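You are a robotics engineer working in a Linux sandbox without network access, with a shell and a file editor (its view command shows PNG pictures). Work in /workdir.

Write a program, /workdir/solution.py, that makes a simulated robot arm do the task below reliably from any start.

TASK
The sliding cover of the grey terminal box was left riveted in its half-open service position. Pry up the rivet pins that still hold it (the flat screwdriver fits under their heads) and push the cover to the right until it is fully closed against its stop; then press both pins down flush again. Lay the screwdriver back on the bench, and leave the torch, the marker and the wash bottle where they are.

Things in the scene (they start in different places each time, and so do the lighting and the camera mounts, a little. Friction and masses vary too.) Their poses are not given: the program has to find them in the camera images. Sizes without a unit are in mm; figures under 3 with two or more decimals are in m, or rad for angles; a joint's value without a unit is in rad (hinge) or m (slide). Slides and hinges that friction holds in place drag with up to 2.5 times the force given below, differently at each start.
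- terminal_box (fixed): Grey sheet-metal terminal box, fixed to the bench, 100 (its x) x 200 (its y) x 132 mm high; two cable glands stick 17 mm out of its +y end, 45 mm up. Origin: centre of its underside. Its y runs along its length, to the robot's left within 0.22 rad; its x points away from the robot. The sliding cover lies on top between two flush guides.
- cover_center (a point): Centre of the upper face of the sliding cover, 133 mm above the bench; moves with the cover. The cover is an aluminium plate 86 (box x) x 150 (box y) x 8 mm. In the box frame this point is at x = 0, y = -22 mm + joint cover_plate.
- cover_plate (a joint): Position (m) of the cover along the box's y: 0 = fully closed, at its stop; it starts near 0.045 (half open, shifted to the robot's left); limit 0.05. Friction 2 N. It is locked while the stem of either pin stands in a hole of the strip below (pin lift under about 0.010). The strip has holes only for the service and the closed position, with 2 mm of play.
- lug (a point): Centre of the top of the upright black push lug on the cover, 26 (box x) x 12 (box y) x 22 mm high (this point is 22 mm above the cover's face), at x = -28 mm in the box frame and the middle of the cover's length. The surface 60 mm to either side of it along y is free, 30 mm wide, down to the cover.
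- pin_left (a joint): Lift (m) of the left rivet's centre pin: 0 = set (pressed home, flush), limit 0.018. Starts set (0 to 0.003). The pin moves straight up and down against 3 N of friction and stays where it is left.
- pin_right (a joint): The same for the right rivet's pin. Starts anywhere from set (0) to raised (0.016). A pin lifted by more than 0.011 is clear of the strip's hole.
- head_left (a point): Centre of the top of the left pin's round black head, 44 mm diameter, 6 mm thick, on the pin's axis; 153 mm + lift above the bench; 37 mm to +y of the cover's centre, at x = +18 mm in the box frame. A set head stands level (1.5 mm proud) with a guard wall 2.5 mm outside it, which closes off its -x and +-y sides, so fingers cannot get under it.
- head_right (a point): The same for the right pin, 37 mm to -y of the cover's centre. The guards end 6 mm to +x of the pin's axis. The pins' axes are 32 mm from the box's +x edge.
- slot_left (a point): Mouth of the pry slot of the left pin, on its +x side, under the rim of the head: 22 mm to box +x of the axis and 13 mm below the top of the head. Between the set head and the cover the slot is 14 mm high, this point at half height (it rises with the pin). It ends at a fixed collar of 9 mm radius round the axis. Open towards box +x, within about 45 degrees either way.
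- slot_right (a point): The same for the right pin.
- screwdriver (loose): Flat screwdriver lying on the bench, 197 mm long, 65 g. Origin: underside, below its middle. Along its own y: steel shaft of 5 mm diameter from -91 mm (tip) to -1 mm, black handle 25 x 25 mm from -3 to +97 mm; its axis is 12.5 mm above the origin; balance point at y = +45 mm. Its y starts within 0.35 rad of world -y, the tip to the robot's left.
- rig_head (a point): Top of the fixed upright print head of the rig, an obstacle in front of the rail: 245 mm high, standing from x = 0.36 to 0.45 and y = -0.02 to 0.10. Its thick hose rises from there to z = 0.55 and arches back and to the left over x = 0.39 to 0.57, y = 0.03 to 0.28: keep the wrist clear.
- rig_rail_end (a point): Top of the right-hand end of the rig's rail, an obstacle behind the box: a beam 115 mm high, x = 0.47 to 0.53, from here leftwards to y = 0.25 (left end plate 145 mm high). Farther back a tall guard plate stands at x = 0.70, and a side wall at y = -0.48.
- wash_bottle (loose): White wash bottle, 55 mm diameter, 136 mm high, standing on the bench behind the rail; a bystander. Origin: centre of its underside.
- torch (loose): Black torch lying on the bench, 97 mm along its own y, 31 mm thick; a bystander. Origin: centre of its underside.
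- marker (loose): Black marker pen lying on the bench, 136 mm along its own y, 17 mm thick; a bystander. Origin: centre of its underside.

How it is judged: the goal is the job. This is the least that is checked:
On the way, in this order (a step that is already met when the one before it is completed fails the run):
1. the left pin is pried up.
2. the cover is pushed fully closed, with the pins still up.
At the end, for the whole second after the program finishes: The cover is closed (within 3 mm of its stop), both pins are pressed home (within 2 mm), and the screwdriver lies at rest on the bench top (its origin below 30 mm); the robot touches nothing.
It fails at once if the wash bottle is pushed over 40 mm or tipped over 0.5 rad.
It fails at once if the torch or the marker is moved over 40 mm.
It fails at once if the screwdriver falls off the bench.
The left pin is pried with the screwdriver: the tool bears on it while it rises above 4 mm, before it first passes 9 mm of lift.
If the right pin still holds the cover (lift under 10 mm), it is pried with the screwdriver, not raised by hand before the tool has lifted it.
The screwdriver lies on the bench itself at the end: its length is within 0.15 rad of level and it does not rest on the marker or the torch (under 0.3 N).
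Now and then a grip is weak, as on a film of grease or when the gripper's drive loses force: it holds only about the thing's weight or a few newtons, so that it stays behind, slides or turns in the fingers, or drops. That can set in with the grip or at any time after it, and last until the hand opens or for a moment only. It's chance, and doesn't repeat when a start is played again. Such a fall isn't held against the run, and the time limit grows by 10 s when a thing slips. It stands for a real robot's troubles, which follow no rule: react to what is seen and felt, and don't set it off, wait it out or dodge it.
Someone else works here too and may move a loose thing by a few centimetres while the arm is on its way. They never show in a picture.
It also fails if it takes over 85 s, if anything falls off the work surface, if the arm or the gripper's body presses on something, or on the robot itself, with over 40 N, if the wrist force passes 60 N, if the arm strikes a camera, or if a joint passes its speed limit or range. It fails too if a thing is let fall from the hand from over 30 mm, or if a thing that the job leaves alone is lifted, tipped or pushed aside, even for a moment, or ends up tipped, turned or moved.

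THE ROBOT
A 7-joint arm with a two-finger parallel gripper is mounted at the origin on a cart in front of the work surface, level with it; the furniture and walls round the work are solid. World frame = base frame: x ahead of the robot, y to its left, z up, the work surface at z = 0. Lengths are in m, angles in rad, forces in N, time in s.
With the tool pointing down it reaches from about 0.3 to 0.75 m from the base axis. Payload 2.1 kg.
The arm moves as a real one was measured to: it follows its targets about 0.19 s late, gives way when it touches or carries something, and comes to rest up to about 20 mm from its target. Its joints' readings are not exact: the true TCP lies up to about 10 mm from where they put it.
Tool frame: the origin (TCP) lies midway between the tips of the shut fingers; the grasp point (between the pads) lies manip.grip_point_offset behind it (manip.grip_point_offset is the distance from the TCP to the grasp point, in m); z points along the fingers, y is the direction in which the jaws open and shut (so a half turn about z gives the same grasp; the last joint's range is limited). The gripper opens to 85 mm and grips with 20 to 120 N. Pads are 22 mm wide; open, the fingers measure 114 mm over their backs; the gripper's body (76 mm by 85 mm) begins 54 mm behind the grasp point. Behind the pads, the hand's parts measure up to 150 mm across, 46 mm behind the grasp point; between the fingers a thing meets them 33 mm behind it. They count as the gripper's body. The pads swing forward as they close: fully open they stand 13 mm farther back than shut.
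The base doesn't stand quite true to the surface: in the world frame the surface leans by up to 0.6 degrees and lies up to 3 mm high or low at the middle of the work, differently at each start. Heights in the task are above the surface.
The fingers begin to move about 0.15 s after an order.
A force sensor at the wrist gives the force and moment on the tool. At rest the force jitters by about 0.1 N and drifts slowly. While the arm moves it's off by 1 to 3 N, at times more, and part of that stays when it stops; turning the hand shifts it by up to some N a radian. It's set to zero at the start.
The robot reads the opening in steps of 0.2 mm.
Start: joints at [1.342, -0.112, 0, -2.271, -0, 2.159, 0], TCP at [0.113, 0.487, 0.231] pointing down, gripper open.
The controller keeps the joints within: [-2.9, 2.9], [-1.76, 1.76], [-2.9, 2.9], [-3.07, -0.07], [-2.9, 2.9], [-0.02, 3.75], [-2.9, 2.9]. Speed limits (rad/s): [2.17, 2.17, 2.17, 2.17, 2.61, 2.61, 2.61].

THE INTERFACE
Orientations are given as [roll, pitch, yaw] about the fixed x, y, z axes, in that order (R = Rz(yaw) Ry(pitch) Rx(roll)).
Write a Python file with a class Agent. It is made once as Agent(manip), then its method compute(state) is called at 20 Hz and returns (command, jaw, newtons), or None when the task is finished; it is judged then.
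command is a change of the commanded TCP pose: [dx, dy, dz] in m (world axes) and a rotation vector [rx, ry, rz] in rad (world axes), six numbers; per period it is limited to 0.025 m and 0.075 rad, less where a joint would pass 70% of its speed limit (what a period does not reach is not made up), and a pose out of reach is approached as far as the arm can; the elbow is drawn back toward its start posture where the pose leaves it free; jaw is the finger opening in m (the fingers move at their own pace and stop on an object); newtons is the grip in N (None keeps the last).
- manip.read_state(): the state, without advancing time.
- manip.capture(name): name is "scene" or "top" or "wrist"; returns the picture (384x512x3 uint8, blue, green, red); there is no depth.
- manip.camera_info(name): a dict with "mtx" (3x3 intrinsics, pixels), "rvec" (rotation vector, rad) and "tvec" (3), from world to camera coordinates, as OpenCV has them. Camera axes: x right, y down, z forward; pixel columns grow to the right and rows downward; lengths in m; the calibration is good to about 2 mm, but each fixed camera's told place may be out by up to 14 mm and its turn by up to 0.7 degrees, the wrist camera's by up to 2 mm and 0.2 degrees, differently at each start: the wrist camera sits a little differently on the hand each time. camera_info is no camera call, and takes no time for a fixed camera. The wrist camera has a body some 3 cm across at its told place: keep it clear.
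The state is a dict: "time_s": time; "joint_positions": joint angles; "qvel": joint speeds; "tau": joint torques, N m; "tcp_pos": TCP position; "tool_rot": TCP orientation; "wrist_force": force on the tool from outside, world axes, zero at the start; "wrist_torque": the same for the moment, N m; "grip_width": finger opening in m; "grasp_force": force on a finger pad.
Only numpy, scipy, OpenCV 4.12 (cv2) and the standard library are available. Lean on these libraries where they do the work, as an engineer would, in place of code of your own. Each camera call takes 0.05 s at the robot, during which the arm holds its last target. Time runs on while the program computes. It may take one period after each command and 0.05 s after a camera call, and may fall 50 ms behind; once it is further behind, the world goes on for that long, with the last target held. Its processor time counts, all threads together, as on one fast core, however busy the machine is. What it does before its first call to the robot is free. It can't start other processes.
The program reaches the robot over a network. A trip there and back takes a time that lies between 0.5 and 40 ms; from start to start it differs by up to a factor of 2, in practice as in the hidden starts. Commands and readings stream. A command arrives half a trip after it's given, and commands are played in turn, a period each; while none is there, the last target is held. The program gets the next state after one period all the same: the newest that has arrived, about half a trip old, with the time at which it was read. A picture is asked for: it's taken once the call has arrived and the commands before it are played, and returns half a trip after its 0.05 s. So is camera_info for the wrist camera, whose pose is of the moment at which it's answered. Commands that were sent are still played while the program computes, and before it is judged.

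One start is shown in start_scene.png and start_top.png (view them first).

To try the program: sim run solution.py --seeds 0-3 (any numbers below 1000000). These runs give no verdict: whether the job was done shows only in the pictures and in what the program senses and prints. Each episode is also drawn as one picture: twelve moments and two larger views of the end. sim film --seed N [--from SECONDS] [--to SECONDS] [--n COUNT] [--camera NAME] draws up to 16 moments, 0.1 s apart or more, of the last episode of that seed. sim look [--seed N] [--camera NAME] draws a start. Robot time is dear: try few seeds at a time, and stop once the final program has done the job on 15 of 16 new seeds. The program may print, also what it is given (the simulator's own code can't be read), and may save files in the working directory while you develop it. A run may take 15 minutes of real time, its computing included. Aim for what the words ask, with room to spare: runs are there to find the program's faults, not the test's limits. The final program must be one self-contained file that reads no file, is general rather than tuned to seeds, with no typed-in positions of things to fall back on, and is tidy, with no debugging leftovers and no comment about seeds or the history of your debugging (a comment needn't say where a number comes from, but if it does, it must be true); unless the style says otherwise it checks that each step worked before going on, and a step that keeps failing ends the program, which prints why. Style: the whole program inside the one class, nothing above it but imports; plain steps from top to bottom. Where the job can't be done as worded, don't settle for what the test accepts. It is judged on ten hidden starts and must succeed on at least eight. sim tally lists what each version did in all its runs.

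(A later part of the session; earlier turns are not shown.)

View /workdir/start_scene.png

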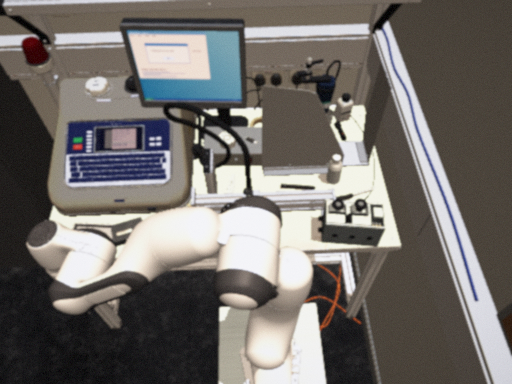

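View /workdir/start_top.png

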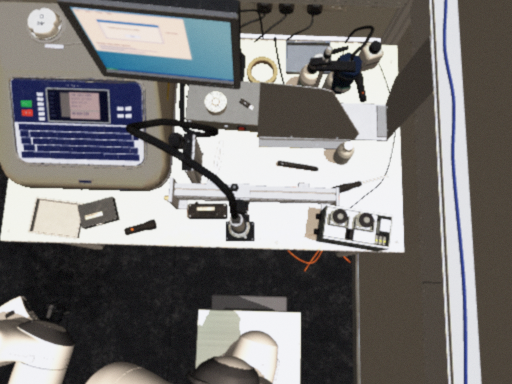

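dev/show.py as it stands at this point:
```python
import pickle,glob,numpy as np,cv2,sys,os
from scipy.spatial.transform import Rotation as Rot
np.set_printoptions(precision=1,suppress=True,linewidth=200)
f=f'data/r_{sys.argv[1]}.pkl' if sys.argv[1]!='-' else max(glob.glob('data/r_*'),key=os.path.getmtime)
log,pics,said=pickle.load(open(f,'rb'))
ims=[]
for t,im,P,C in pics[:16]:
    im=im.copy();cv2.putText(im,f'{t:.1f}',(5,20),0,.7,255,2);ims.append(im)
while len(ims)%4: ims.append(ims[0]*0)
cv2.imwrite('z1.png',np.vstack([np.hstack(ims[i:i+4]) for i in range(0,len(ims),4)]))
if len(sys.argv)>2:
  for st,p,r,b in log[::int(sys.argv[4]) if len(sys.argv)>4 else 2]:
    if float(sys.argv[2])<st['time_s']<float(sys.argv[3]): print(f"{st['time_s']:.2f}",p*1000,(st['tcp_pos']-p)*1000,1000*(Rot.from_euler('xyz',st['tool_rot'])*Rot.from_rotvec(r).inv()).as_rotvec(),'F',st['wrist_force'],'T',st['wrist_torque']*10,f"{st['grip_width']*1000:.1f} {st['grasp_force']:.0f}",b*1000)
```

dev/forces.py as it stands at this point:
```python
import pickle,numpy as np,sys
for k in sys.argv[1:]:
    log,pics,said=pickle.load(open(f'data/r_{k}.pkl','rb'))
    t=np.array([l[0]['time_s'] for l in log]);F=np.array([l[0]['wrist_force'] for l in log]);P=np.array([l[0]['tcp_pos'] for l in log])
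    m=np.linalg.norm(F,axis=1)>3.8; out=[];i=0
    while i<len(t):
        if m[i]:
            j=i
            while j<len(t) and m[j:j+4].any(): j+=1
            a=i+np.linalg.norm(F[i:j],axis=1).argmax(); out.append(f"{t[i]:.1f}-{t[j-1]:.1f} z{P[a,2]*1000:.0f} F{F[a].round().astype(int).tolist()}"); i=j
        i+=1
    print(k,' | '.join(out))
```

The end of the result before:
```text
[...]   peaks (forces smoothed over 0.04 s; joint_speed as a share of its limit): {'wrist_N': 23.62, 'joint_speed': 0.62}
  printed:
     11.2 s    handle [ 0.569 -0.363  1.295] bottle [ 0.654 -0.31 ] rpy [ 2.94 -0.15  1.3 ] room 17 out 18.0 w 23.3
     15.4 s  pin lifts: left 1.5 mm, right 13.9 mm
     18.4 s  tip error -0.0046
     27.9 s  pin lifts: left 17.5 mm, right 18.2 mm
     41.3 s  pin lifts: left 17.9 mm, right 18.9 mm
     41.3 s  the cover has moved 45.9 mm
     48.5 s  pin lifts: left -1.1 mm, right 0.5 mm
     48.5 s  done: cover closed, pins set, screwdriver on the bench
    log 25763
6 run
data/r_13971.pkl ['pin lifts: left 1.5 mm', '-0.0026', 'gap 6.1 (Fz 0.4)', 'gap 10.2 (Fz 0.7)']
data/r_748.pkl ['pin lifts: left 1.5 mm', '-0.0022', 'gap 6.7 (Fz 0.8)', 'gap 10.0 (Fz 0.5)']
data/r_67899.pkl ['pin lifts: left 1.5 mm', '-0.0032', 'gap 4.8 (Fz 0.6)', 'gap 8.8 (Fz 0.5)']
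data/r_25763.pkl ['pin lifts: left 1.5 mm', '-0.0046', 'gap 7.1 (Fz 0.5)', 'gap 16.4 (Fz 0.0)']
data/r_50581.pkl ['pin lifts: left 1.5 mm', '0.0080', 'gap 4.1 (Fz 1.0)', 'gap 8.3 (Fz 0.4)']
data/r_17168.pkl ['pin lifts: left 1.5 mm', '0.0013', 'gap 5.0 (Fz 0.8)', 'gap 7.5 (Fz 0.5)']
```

```bash
cd /workdir; python3 dev/show.py 50581 10.2 13.2 2 | cut -c1-150; echo;python3 dev/show.py 50581 17.2 18.4 2 | cut -c1-150; echo; python3 dev/show.py 748 10.2 12.6 1| cut -c1-150; python3 dev/forces.py 748 13971 67899 50581 17168 25763
```

View /workdir/z1.png

```text
10.28 [ 563.4 -352.5    1.1] [-1.4  0.6  7. ] [ 2.6  4.3 -2.1] F [-0.3  0.1  0.4] T [-0.8  1.8  0. ] 44.1 0 [  3.7  -2.    3.7  -8.1 -12.5   2.6]
10.38 [ 563.4 -352.5   -1.4] [-1.4  0.9  7. ] [ 2.3  3.9 -2.1] F [-0.1  0.1  0.2] T [-0.7  1.7 -0.1] 44.1 0 [  3.8  -2.1   3.6  -8.3 -12.8   2.8]
10.48 [ 563.4 -352.5   -3.9] [-1.2  1.1  6.9] [ 2.2  3.4 -2.1] F [-5.2  2.3 16.4] T [ 6.3 16.4  0.2] 44.1 10 [  3.9  -2.2   3.6  -8.5 -13.1   3. ]
10.58 [ 563.4 -352.5   -6.4] [-0.8  0.7  9.5] [ 2.1  2.3 -2.5] F [-2.5  1.7  6.7] T [ 5.   8.6 -0. ] 44.1 4 [  3.9  -2.2   3.4  -8.6 -13.3   3.2]
10.68 [ 563.4 -352.5    5.4] [-0.8  0.7 -2.3] [ 2.6  2.  -2.7] F [-3.4  1.6  6.6] T [ 4.4 10.4 -0. ] 44.1 3 [ 2.6 -1.4  3.1 -6.2 -8.9  2.3]
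10.78 [ 563.4 -352.5    7.6] [-0.7  0.7 -4.4] [ 2.6  1.7 -2.8] F [-2.6  1.3  4.8] T [3.7 8.7 0. ] 44.1 2 [ 2.6 -1.4  3.1 -6.5 -9.1  2.6]
10.88 [ 563.4 -352.5    7.6] [-0.7  0.7 -4.2] [ 2.6  1.6 -2.8] F [-0.3 -0.3  0.5] T [-0.6  2.  -0.1] 44.1 0 [ 2.7 -1.5  3.1 -6.7 -9.2  2.8]
10.98 [ 563.4 -352.5    7.6] [-0.7  0.6 -4.1] [ 2.6  1.6 -2.8] F [-0.2 -0.3  0.4] T [-0.8  1.7 -0.1] 44.1 0 [ 2.7 -1.5  3.3 -6.9 -9.3  3. ]
11.08 [ 563.4 -352.5    7.6] [-0.7  0.6 -4.1] [ 2.5  1.6 -2.8] F [-0.3 -0.4  0.4] T [-0.6  1.8 -0.1] 44.1 0 [ 2.8 -1.6  3.6 -7.1 -9.5  3.2]
11.18 [ 563.4 -352.5    7.6] [-0.6  0.6 -4. ] [ 2.5  1.4 -2.8] F [-0.3 -0.4  0.2] T [-0.6  1.9 -0.1] 44.1 0 [ 2.8 -1.6  3.8 -7.3 -9.6  3.4]
11.28 [ 563.4 -352.5    7.6] [-0.6  0.5 -3.6] [ 2.3  1.3 -2.7] F [-3.1 -0.4  2.9] T [-0.9  9.2 -0.1] 34.5 2 [ 2.9 -1.7  4.1 -7.5 -9.7  3.7]
11.38 [ 563.4 -352.5    7.6] [-0.2 -0.  -1.7] [ 1.3  0.1 -2.6] F [-0.1 -0.2 -0.3] T [-0.9  1.6 -0.2] 22.9 118 [ 2.9 -1.7  4.2 -7.6 -9.7  3.9]
11.48 [ 563.4 -352.5    7.6] [ 0.2 -0.3 -0.8] [ 0.6 -1.  -2.6] F [-0.1 -0.3 -0.7] T [-0.7  2.1 -0.2] 22.9 117 [ 2.9 -1.6  4.3 -7.6 -9.7  4.1]
11.58 [ 563.4 -352.5    7.6] [ 0.2 -0.3 -0.8] [ 0.6 -1.  -2.6] F [-0.  -0.2 -1. ] T [-0.6  2.5  0. ] 22.9 117 [ 2.9 -1.6  4.4 -7.7 -9.6  4.3]
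11.68 [ 563.4 -352.5    7.6] [ 0.2 -0.3 -0.8] [ 0.6 -1.  -2.6] F [-0.2 -0.1 -0.9] T [-0.7  2.4  0. ] 22.9 117 [ 2.9 -1.6  4.4 -7.7 -9.5  4.5]
11.88 [ 563.4 -352.5   12.2] [ 0.2 -0.2 -5.4] [ 0.4 -0.9 -2.2] F [-0.1 -0.1 -0.5] T [-1.   2.  -0.1] 22.9 117 [ 2.9 -1.6  4.5 -7.8 -9.4  4.7]
11.98 [ 563.4 -352.5   23.2] [  0.2  -0.2 -16.3] [ 0.3 -0.8 -1.9] F [ 0.  -0.  -0.6] T [-1.   1.8 -0. ] 22.9 117 [ 2.9 -1.6  4.5 -7.8 -9.4  4.8]
12.08 [ 563.4 -352.5   36.2] [ -0.2  -0.  -29.2] [ 0.9  0.8 -1.1] F [ 0.1  0.2 -1.2] T [-1.   2.2  0. ] 22.9 117 [ 2.9 -1.6  4.5 -7.8 -9.4  4.8]
12.18 [ 563.4 -352.5   47.2] [ -0.4   0.2 -36.5] [1.9 2.8 0.5] F [-0.2 -0.4 -1.9] T [-0.9  2.4 -0.1] 22.9 117 [ 2.9 -1.6  4.5 -7.8 -9.4  4.8]
12.28 [ 563.4 -352.5   51.8] [  0.2   0.3 -32. ] [3.1 3.5 2.1] F [ 0.1 -0.7 -2. ] T [-0.8  2.4 -0.1] 22.9 117 [ 2.9 -1.6  4.5 -7.8 -9.4  4.8]
12.38 [ 563.4 -352.5   51.8] [  1.2   0.2 -18.9] [3.9 2.5 3.6] F [-0.1 -0.  -0.4] T [-1.  2. -0.] 22.9 117 [ 2.8 -1.6  4.6 -7.9 -9.5  4.6]
12.48 [ 563.4 -352.5   51.8] [ 2.2  0.  -6.6] [3.6 0.3 5. ] F [-0.5  0.  -0.1] T [-0.9  1.9  0. ] 22.9 117 [ 2.7 -1.6  4.9 -8.2 -9.6  4.2]
12.58 [ 563.4 -352.5   52.9] [ 3.  -0.2 -0.4] [ 2.6 -2.1  5.6] F [-0.2 -0.2  0.2] T [-0.8  1.9 -0.1] 22.9 117 [ 2.4 -1.6  4.9 -8.5 -9.4  3.8]
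12.78 [ 563.4 -352.5   61.2] [ 1.6  0.4 -8.5] [ 2.6 -0.1  6.8] F [ 0.1 -0.1 -0.4] T [-0.8  2.3  0.1] 22.9 117 [ 2.3 -1.6  4.8 -8.7 -9.4  3.3]
12.88 [ 563.4 -352.5   76.1] [  0.7   0.9 -24.3] [3.2 1.9 7.3] F [-0.6 -0.2 -0.7] T [-0.6  2.4 -0.1] 22.9 117 [ 2.3 -1.6  4.8 -8.7 -9.4  3.3]
12.98 [ 563.4 -352.5   96.1] [  0.7   0.8 -43. ] [2.6 2.4 7.2] F [ 0.1 -0.5 -1.6] T [-1.   2.1 -0.1] 22.3 119 [ 2.3 -1.6  4.8 -8.7 -9.4  3.3]
13.08 [ 563.4 -352.5  119.4] [  0.4   1.1 -59.7] [3.1 4.  7.7] F [-0.1  0.3 -2. ] T [-1.1  2.1  0. ] 22.3 119 [ 2.3 -1.6  4.8 -8.7 -9.4  3.3]
13.18 [ 563.4 -352.5  144.3] [  0.    1.7 -70.5] [4.3 5.6 8.4] F [-0.2  0.2 -2.1] T [-1.   2.1 -0.1] 22.3 119 [ 2.3 -1.6  4.8 -8.7 -9.4  3.3]

17.28 [ 539.6 -140.1  168.7] [-2.  -0.   1.5] [1.6 6.2 0.6] F [-0.6  0.1 -0.8] T [ 1.6  4.6 -0. ] 22.3 119 [ 1.6 -0.8  4.4 -5.9 -8.2 -2. ]
17.38 [ 539.6 -140.1  166.9] [-1.  -0.1  2.8] [1.4 3.1 0.9] F [ 0.2 -0.1 -0.4] T [ 1.5  3.9 -0. ] 22.3 119 [ 1.7 -0.8  4.3 -6.  -8.5 -2.1]
17.48 [ 539.6 -140.1  165.1] [-0.2 -0.2  4. ] [1.3 1.  1. ] F [ 0.3 -0.1 -0.9] T [1.7 3.7 0. ] 22.3 119 [ 1.7 -0.8  4.2 -6.1 -8.6 -2.2]
17.58 [ 539.6 -140.1  163.3] [-0.  -0.3  4.8] [ 1.  -0.2  0.8] F [ 0.2  0.2 -0.5] T [ 1.5  4.1 -0. ] 22.3 119 [ 1.7 -0.8  4.2 -6.2 -8.6 -2.2]
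17.68 [ 539.6 -140.1  161.5] [ 0.1 -0.3  5.9] [ 0.2 -0.9  0.8] F [-0.3  0.2  1.7] T [ 1.2  6.4 -0.2] 22.3 119 [ 1.7 -0.7  4.1 -6.3 -8.6 -2.3]
17.78 [ 541.5 -139.8  170.5] [-1.9 -0.6 -3.3] [-0.4 -0.9  0.7] F [-0.3  0.3  2. ] T [ 1.2  6.7 -0.2] 22.3 119 [ 1.5 -0.8  4.4 -5.9 -8.1 -2.1]
17.88 [ 543.5 -139.5  173.8] [-3.7 -0.8 -6.5] [-0.8 -1.3  0.9] F [-1.  -0.   1.8] T [ 0.3  8.7 -0.2] 22.3 119 [ 1.5 -0.7  4.4 -5.8 -8.  -2.1]
17.98 [ 548.1 -138.8  173.8] [-7.4 -1.2 -5.4] [-1.2 -2.1  1.9] F [ 0.2 -0.4 -0.8] T [ 1.5  4.3 -0.1] 22.3 119 [ 1.5 -0.7  4.4 -5.7 -7.9 -2.3]
18.08 [ 556.7 -137.5  173.8] [-14.1  -1.8  -3.3] [-1.9 -3.8  3.7] F [-0.2  0.1 -0.9] T [1.6 4.1 0. ] 22.3 119 [ 1.5 -0.7  4.4 -5.7 -7.8 -2.4]
18.18 [ 561.3 -136.9  173.8] [-16.3  -1.3  -1.2] [-2.1 -5.2  3.7] F [-0.5 -0.2 -0.7] T [1.3 4.7 0. ] 22.3 119 [ 1.5 -0.7  4.4 -5.7 -7.8 -2.4]
18.28 [ 561.3 -136.9  169.9] [-11.6   0.7   4.7] [-1.5 -6.8  3.5] F [-0.3  0.1 -0.2] T [ 1.5  4.5 -0.1] 22.3 119 [ 1.6 -0.8  4.4 -5.6 -7.5 -2.5]
18.38 [ 561.3 -136.9  162.1] [-5.6  2.2 13.4] [-0.7 -9.1  4.3] F [ 0.4  0.7 -0. ] T [2.1 3.6 0.2] 22.3 119 [ 1.8 -1.   4.2 -5.6 -6.8 -2.8]

10.24 [ 564.9 -349.7    2.8] [-2.6 -0.2  7.2] [ 3.7  4.9 -0. ] F [-0.   0.3 -0. ] T [-0.5 -0.2 -0.1] 44.1 0 [  3.9  -1.5   3.8  -8.6 -11.3   3.3]
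10.29 [ 564.9 -349.7    1.6] [-2.5 -0.2  7.4] [3.4 4.6 0.1] F [-0.1  0.4  0.4] T [-0.5 -0.1  0. ] 44.1 0 [  4.   -1.5   3.8  -8.7 -11.5   3.3]
10.34 [ 564.9 -349.7    0.3] [-2.5 -0.2  7.5] [3.3 4.3 0.2] F [-0.3 -0.  -0.2] T [-0.6 -0.1 -0. ] 44.1 0 [  4.1  -1.5   3.8  -8.9 -11.7   3.3]
10.39 [ 564.9 -349.7   -0.9] [-2.4 -0.1  7.4] [3.1 4.2 0.3] F [-0.6 -0.1  0.3] T [-0.6 -0.1 -0. ] 44.1 0 [  4.2  -1.4   3.7  -9.  -11.8   3.3]
10.44 [ 564.9 -349.7   -2.2] [-2.3 -0.1  7.3] [3.  4.  0.3] F [-0.2  0.3  0.2] T [-0.4  0.  -0. ] 44.1 0 [  4.3  -1.4   3.7  -9.1 -12.    3.3]
10.49 [ 564.9 -349.7   -3.4] [-2.2 -0.2  7.1] [2.9 3.8 0.4] F [-0.1  0.4  0.3] T [-0.4 -0.  -0. ] 44.1 0 [  4.3  -1.4   3.6  -9.2 -12.2   3.3]
10.54 [ 564.9 -349.7   -4.7] [-2.1 -0.2  6.9] [2.8 3.7 0.5] F [-0.3  0.   0.4] T [-0.5  0.  -0.1] 44.1 0 [  4.4  -1.4   3.6  -9.3 -12.3   3.2]
10.59 [ 564.9 -349.7   -5.9] [-1.9 -0.2  6.8] [2.6 3.5 0.5] F [0.2 0.2 0.4] T [-0.4 -0.1  0.1] 44.1 0 [  4.5  -1.4   3.6  -9.4 -12.4   3.2]
10.64 [ 564.9 -349.7   -7.2] [-1.8 -0.3  6.7] [2.5 3.3 0.6] F [-0.9  0.6  3. ] T [0.8 0.5 0.1] 44.1 2 [  4.6  -1.4   3.6  -9.5 -12.6   3.2]
10.69 [ 564.9 -349.7   -8.4] [-1.2 -0.5  8. ] [1.8 2.  0.7] F [-0.3 -0.   0.9] T [-0.5  0.9  0.3] 44.1 0 [  4.6  -1.4   3.5  -9.6 -12.7   3.2]
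10.74 [ 564.9 -349.7   -9.7] [-1.  -0.6  9. ] [1.5 1.6 0.8] F [-3.   1.5  8. ] T [4.5 5.3 0.6] 44.1 4 [  4.7  -1.4   3.4  -9.7 -12.7   3.1]
10.79 [ 564.9 -349.7    0. ] [-0.9 -0.6 -0.7] [1.5 1.5 0.9] F [-3.2  1.3  6.7] T [4.4 6.8 0.7] 44.1 3 [ 2.4 -1.4  3.4 -6.  -7.7  3.2]
10.84 [ 564.9 -349.7    1.6] [-0.9 -0.6 -2.3] [1.5 1.5 0.8] F [-3.3  1.5  6. ] T [4.2 7.1 0.6] 44.1 3 [ 2.4 -1.3  3.4 -6.1 -7.8  3.2]
10.89 [ 564.9 -349.7    3.1] [-0.9 -0.6 -3.8] [1.5 1.5 0.8] F [-3.4  1.6  6.1] T [4.2 7.3 0.6] 44.1 3 [ 2.5 -1.3  3.4 -6.1 -7.8  3.1]
10.94 [ 564.9 -349.7    3.8] [-0.9 -0.6 -4.4] [1.4 1.4 0.9] F [-2.5  1.1  3.5] T [2.6 5.7 0.4] 44.1 2 [ 2.5 -1.3  3.4 -6.2 -7.9  3.1]
10.99 [ 564.9 -349.7    3.8] [-0.9 -0.6 -4.3] [1.6 1.6 0.8] F [-0.1  0.2  0.3] T [-0.4 -0.1  0. ] 44.1 0 [ 2.6 -1.3  3.4 -6.2 -8.   3. ]
11.04 [ 564.9 -349.7    3.8] [-0.9 -0.6 -4.3] [1.5 1.5 0.8] F [-0.2  0.2  0. ] T [-0.6 -0.2 -0. ] 44.1 0 [ 2.6 -1.2  3.4 -6.3 -8.   3. ]
11.09 [ 564.9 -349.7    3.8] [-0.9 -0.6 -4.2] [1.5 1.4 0.8] F [-0.1  0.2 -0.1] T [-0.2 -0.1 -0.1] 44.1 0 [ 2.6 -1.2  3.5 -6.4 -8.1  3. ]
11.14 [ 564.9 -349.7    3.8] [-0.9 -0.6 -4.2] [1.4 1.4 0.9] F [ 0.1  0.  -0.1] T [-0.6 -0.1  0. ] 44.1 0 [ 2.7 -1.2  3.6 -6.4 -8.1  2.9]
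11.19 [ 564.9 -349.7    3.8] [-0.9 -0.6 -4.2] [1.5 1.4 0.8] F [-0.1  0.3  0.1] T [-0.3 -0.1 -0. ] 44.1 0 [ 2.7 -1.2  3.7 -6.5 -8.2  2.9]
11.24 [ 564.9 -349.7    3.8] [-0.9 -0.6 -4.1] [1.4 1.4 0.9] F [-0. -0.  0.] T [-0.5 -0.1 -0. ] 44.1 0 [ 2.7 -1.1  3.8 -6.5 -8.2  2.9]
11.29 [ 564.9 -349.7    3.8] [-0.8 -0.7 -4.1] [1.4 1.3 0.8] F [ 0.  -0.1 -0. ] T [-0.5 -0.  -0. ] 44.1 0 [ 2.8 -1.1  3.9 -6.6 -8.3  2.8]
11.34 [ 564.9 -349.7    3.8] [-0.8 -0.7 -4. ] [1.3 1.2 0.9] F [ 0.2 -0.1  0.1] T [-0.5 -0.   0. ] 44.1 0 [ 2.8 -1.1  4.1 -6.6 -8.3  2.8]
11.39 [ 564.9 -349.7    3.8] [-0.7 -0.7 -3.8] [1.1 0.9 0.9] F [ 0.4 -0.2 -0.2] T [-0.6 -0.3  0. ] 41.6 0 [ 2.8 -1.1  4.2 -6.7 -8.4  2.8]
11.44 [ 564.9 -349.7    3.8] [-0.2 -0.7 -3.2] [ 0.8 -0.1  1.2] F [ 0.7 -0.1  0.4] T [ 0.  -0.9 -0. ] 34.5 0 [ 2.8 -1.   4.3 -6.7 -8.4  2.7]
11.49 [ 564.9 -349.7    3.8] [ 0.2 -0.5 -2.4] [ 0.6 -0.8  1.6] F [0.5 0.4 0.1] T [ 0.  -0.3 -0.1] 27.0 0 [ 2.8 -1.   4.4 -6.7 -8.3  2.7]
11.54 [ 564.9 -349.7    3.8] [ 0.5 -0.6 -1.4] [ 0.2 -1.4  1.7] F [ 0.  -0.1 -0.1] T [-0.3 -0.5 -0.2] 22.7 119 [ 2.8 -1.   4.4 -6.8 -8.3  2.6]
11.59 [ 564.9 -349.7    3.8] [ 0.5 -0.7 -0.8] [ 0.3 -1.4  1.7] F [-0.1 -0.5 -0.1] T [-0.7 -0.1  0.1] 22.7 119 [ 2.8 -1.   4.5 -6.8 -8.2  2.5]
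11.64 [ 564.9 -349.7    3.8] [ 0.5 -0.6 -0.8] [ 0.3 -1.2  1.7] F [ 0.1 -0.3 -0.3] T [-0.7 -0.1  0. ] 22.7 119 [ 2.8 -0.9  4.5 -6.8 -8.2  2.5]
11.69 [ 564.9 -349.7    3.8] [ 0.4 -0.6 -0.8] [ 0.4 -1.1  1.7] F [ 0.1 -0.3 -0.2] T [-0.8 -0.4 -0. ] 22.7 119 [ 2.7 -0.9  4.5 -6.8 -8.1  2.4]
11.74 [ 564.9 -349.7    3.8] [ 0.4 -0.6 -0.8] [ 0.4 -1.1  1.7] F [-0.3 -0.3 -0.6] T [-0.5  0.4  0.1] 22.7 119 [ 2.7 -0.9  4.6 -6.8 -8.1  2.3]
11.79 [ 564.9 -349.7    3.8] [ 0.4 -0.6 -0.8] [ 0.4 -1.1  1.7] F [ 0.4 -0.4 -0.3] T [-0.7 -0.4  0. ] 24.2 50 [ 2.7 -0.9  4.6 -6.8 -8.   2.3]
11.84 [ 564.9 -349.7    3.8] [ 0.4 -0.6 -0.8] [ 0.4 -1.1  1.7] F [-0.1 -0.4 -0.5] T [-0.4  0.1  0.1] 24.8 10 [ 2.7 -0.8  4.6 -6.8 -8.   2.2]
11.89 [ 564.9 -349.7    3.8] [ 0.4 -0.6 -0.8] [ 0.4 -1.1  1.7] F [-0.  -0.1 -0.4] T [-0.5 -0.3  0. ] 25.0 6 [ 2.7 -0.8  4.7 -6.9 -8.   2.1]
11.94 [ 564.9 -349.7    3.8] [ 0.5 -0.6 -0.8] [ 0.4 -1.1  1.7] F [-0.  -0.3 -0.4] T [-0.5 -0.   0.1] 25.0 6 [ 2.7 -0.8  4.7 -6.9 -7.9  2.1]
11.99 [ 564.9 -349.7    3.8] [ 0.4 -0.6 -0.8] [ 0.4 -1.1  1.7] F [ 0.1 -0.1 -0.4] T [-0.5 -0.2 -0. ] 25.0 6 [ 2.6 -0.8  4.7 -6.9 -7.9  2. ]
12.04 [ 564.9 -349.7    3.8] [ 0.4 -0.6 -0.8] [ 0.4 -1.1  1.7] F [ 0.1 -0.2 -0.5] T [-0.6  0.   0. ] 25.0 6 [ 2.6 -0.7  4.8 -6.9 -7.8  1.9]
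12.09 [ 564.9 -349.7    3.8] [ 0.5 -0.6 -0.8] [ 0.4 -1.1  1.7] F [ 0.1 -0.3  0. ] T [-0.4 -0.1  0. ] 27.2 0 [ 2.6 -0.7  4.8 -6.9 -7.8  1.9]
12.14 [ 564.9 -349.7    3.8] [ 0.4 -0.6 -0.8] [ 0.4 -1.1  1.6] F [ 0.  -0.1 -0.1] T [-0.5 -0.   0. ] 34.5 0 [ 2.6 -0.7  4.8 -6.9 -7.7  1.8]
12.19 [ 564.9 -349.7    3.8] [ 0.4 -0.6 -0.8] [ 0.4 -1.1  1.7] F [ 0.2 -0.4  0.2] T [-0.5 -0.   0. ] 41.8 0 [ 2.6 -0.7  4.9 -7.  -7.7  1.7]
12.24 [ 564.9 -349.7    3.8] [ 0.4 -0.6 -0.8] [ 0.4 -1.1  1.7] F [ 0.2 -0.2 -0.1] T [-0.5 -0.   0. ] 43.8 0 [ 2.6 -0.6  4.9 -7.  -7.6  1.7]
12.29 [ 564.9 -349.7    5. ] [ 0.4 -0.6 -2. ] [ 0.4 -1.1  1.7] F [ 0.3 -0.4 -0. ] T [-0.6 -0.1  0.1] 44.1 0 [ 2.5 -0.6  4.9 -7.  -7.6  1.6]
12.34 [ 564.9 -349.7    8.3] [ 0.4 -0.6 -5.2] [ 0.4 -1.1  1.7] F [ 0.2 -0.2 -0.2] T [-0.4 -0.1  0.1] 44.1 0 [ 2.5 -0.6  5.  -7.  -7.6  1.5]
12.39 [ 564.9 -349.7   13.4] [  0.5  -0.6 -10.4] [ 0.4 -1.1  1.7] F [ 0.1 -0.2  0.1] T [-0.5 -0.   0. ] 44.1 0 [ 2.5 -0.6  5.  -7.  -7.5  1.5]
12.44 [ 564.9 -349.7   20.3] [  0.4  -0.6 -17.3] [ 0.5 -1.   1.7] F [ 0.2 -0.4  0. ] T [-0.7 -0.4 -0. ] 44.1 0 [ 2.5 -0.6  5.  -7.  -7.5  1.5]
12.49 [ 564.9 -349.7   28.7] [  0.2  -0.5 -25.5] [ 1.1 -0.1  1.7] F [-0.1 -0.1 -0.2] T [-0.5 -0.   0. ] 44.1 0 [ 2.5 -0.6  5.  -7.  -7.5  1.5]
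12.54 [ 564.9 -349.7   38.2] [ -0.1  -0.3 -34.5] [1.8 1.1 1.7] F [-0.2  0.1 -0.9] T [-0.4 -0.   0. ] 44.1 0 [ 2.5 -0.6  5.  -7.  -7.5  1.5]
12.59 [ 564.9 -349.7   48.8] [ -0.3  -0.1 -43.4] [2.6 2.2 1.7] F [-0.3  0.1 -1.3] T [-0.4  0.1  0. ] 44.1 0 [ 2.5 -0.6  5.  -7.  -7.5  1.5]
748 10.7-10.9 z-1 F[-3, 1, 8] | 20.6-20.9 z4 F[-3, 2, 7] | 21.4-21.4 z7 F[-2, 1, 9] | 31.5-32.7 z180 F[1, 0, -12] | 35.9-37.0 z179 F[0, -1, -9] | 43.9-44.3 z10 F[-1, 1, 7] | 50.2-51.6 z145 F[-3, 17, 7] | 55.2-56.3 z154 F[-6, 5, 23] | 58.2-59.2 z155 F[-6, 6, 19]
13971 10.8-11.0 z6 F[-4, 3, 9] | 11.5-11.5 z7 F[-2, 2, 13] | 21.3-22.7 z178 F[2, 2, -13] | 25.8-27.0 z178 F[1, 1, -11] | 33.8-34.3 z9 F[-1, 1, 7] | 39.6-41.3 z146 F[-7, 17, 9] | 44.9-46.1 z156 F[-8, 6, 22] | 47.9-49.0 z156 F[-7, 8, 22]
67899 10.2-10.5 z3 F[-5, 3, 12] | 20.0-21.2 z169 F[1, -1, -15] | 24.4-25.3 z169 F[0, -2, -13] | 31.7-31.9 z6 F[-2, 0, 5] | 36.5-38.3 z148 F[-7, 18, 10] | 41.8-42.9 z156 F[-8, 5, 23] | 44.9-44.9 z170 F[-1, 1, 3] | 45.3-45.8 z156 F[-8, 8, 22]
50581 10.5-10.8 z3 F[-5, 2, 16] | 11.3-11.3 z4 F[-3, 0, 3] | 20.1-21.2 z176 F[2, -1, -12] | 24.3-25.1 z176 F[2, -1, -12] | 31.5-31.9 z10 F[-1, 1, 7] | 36.9-38.5 z145 F[-9, 17, 9] | 42.1-43.2 z157 F[-7, 7, 22] | 45.0-46.1 z157 F[-9, 8, 22]
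17168 10.1-10.3 z-1 F[-7, 4, 10] | 19.6-20.8 z164 F[1, -2, -14] | 23.9-24.9 z165 F[1, -2, -13] | 31.1-31.5 z2 F[-2, 2, 8] | 36.1-37.8 z142 F[-8, 16, 10] | 41.3-42.5 z154 F[-7, 6, 23] | 44.2-45.4 z154 F[-7, 8, 23]
25763 10.1-10.2 z9 F[-5, 1, 10] | 20.5-21.7 z177 F[3, 0, -12] | 25.0-25.7 z179 F[1, 0, -10] | 32.2-32.6 z13 F[-2, 1, 6] | 37.5-37.7 z149 F[1, 4, -1] | 38.0-39.4 z149 F[-3, 18, 9] | 43.0-44.1 z158 F[-7, 6, 22] | 45.9-47.0 z157 F[-8, 8, 22]
```

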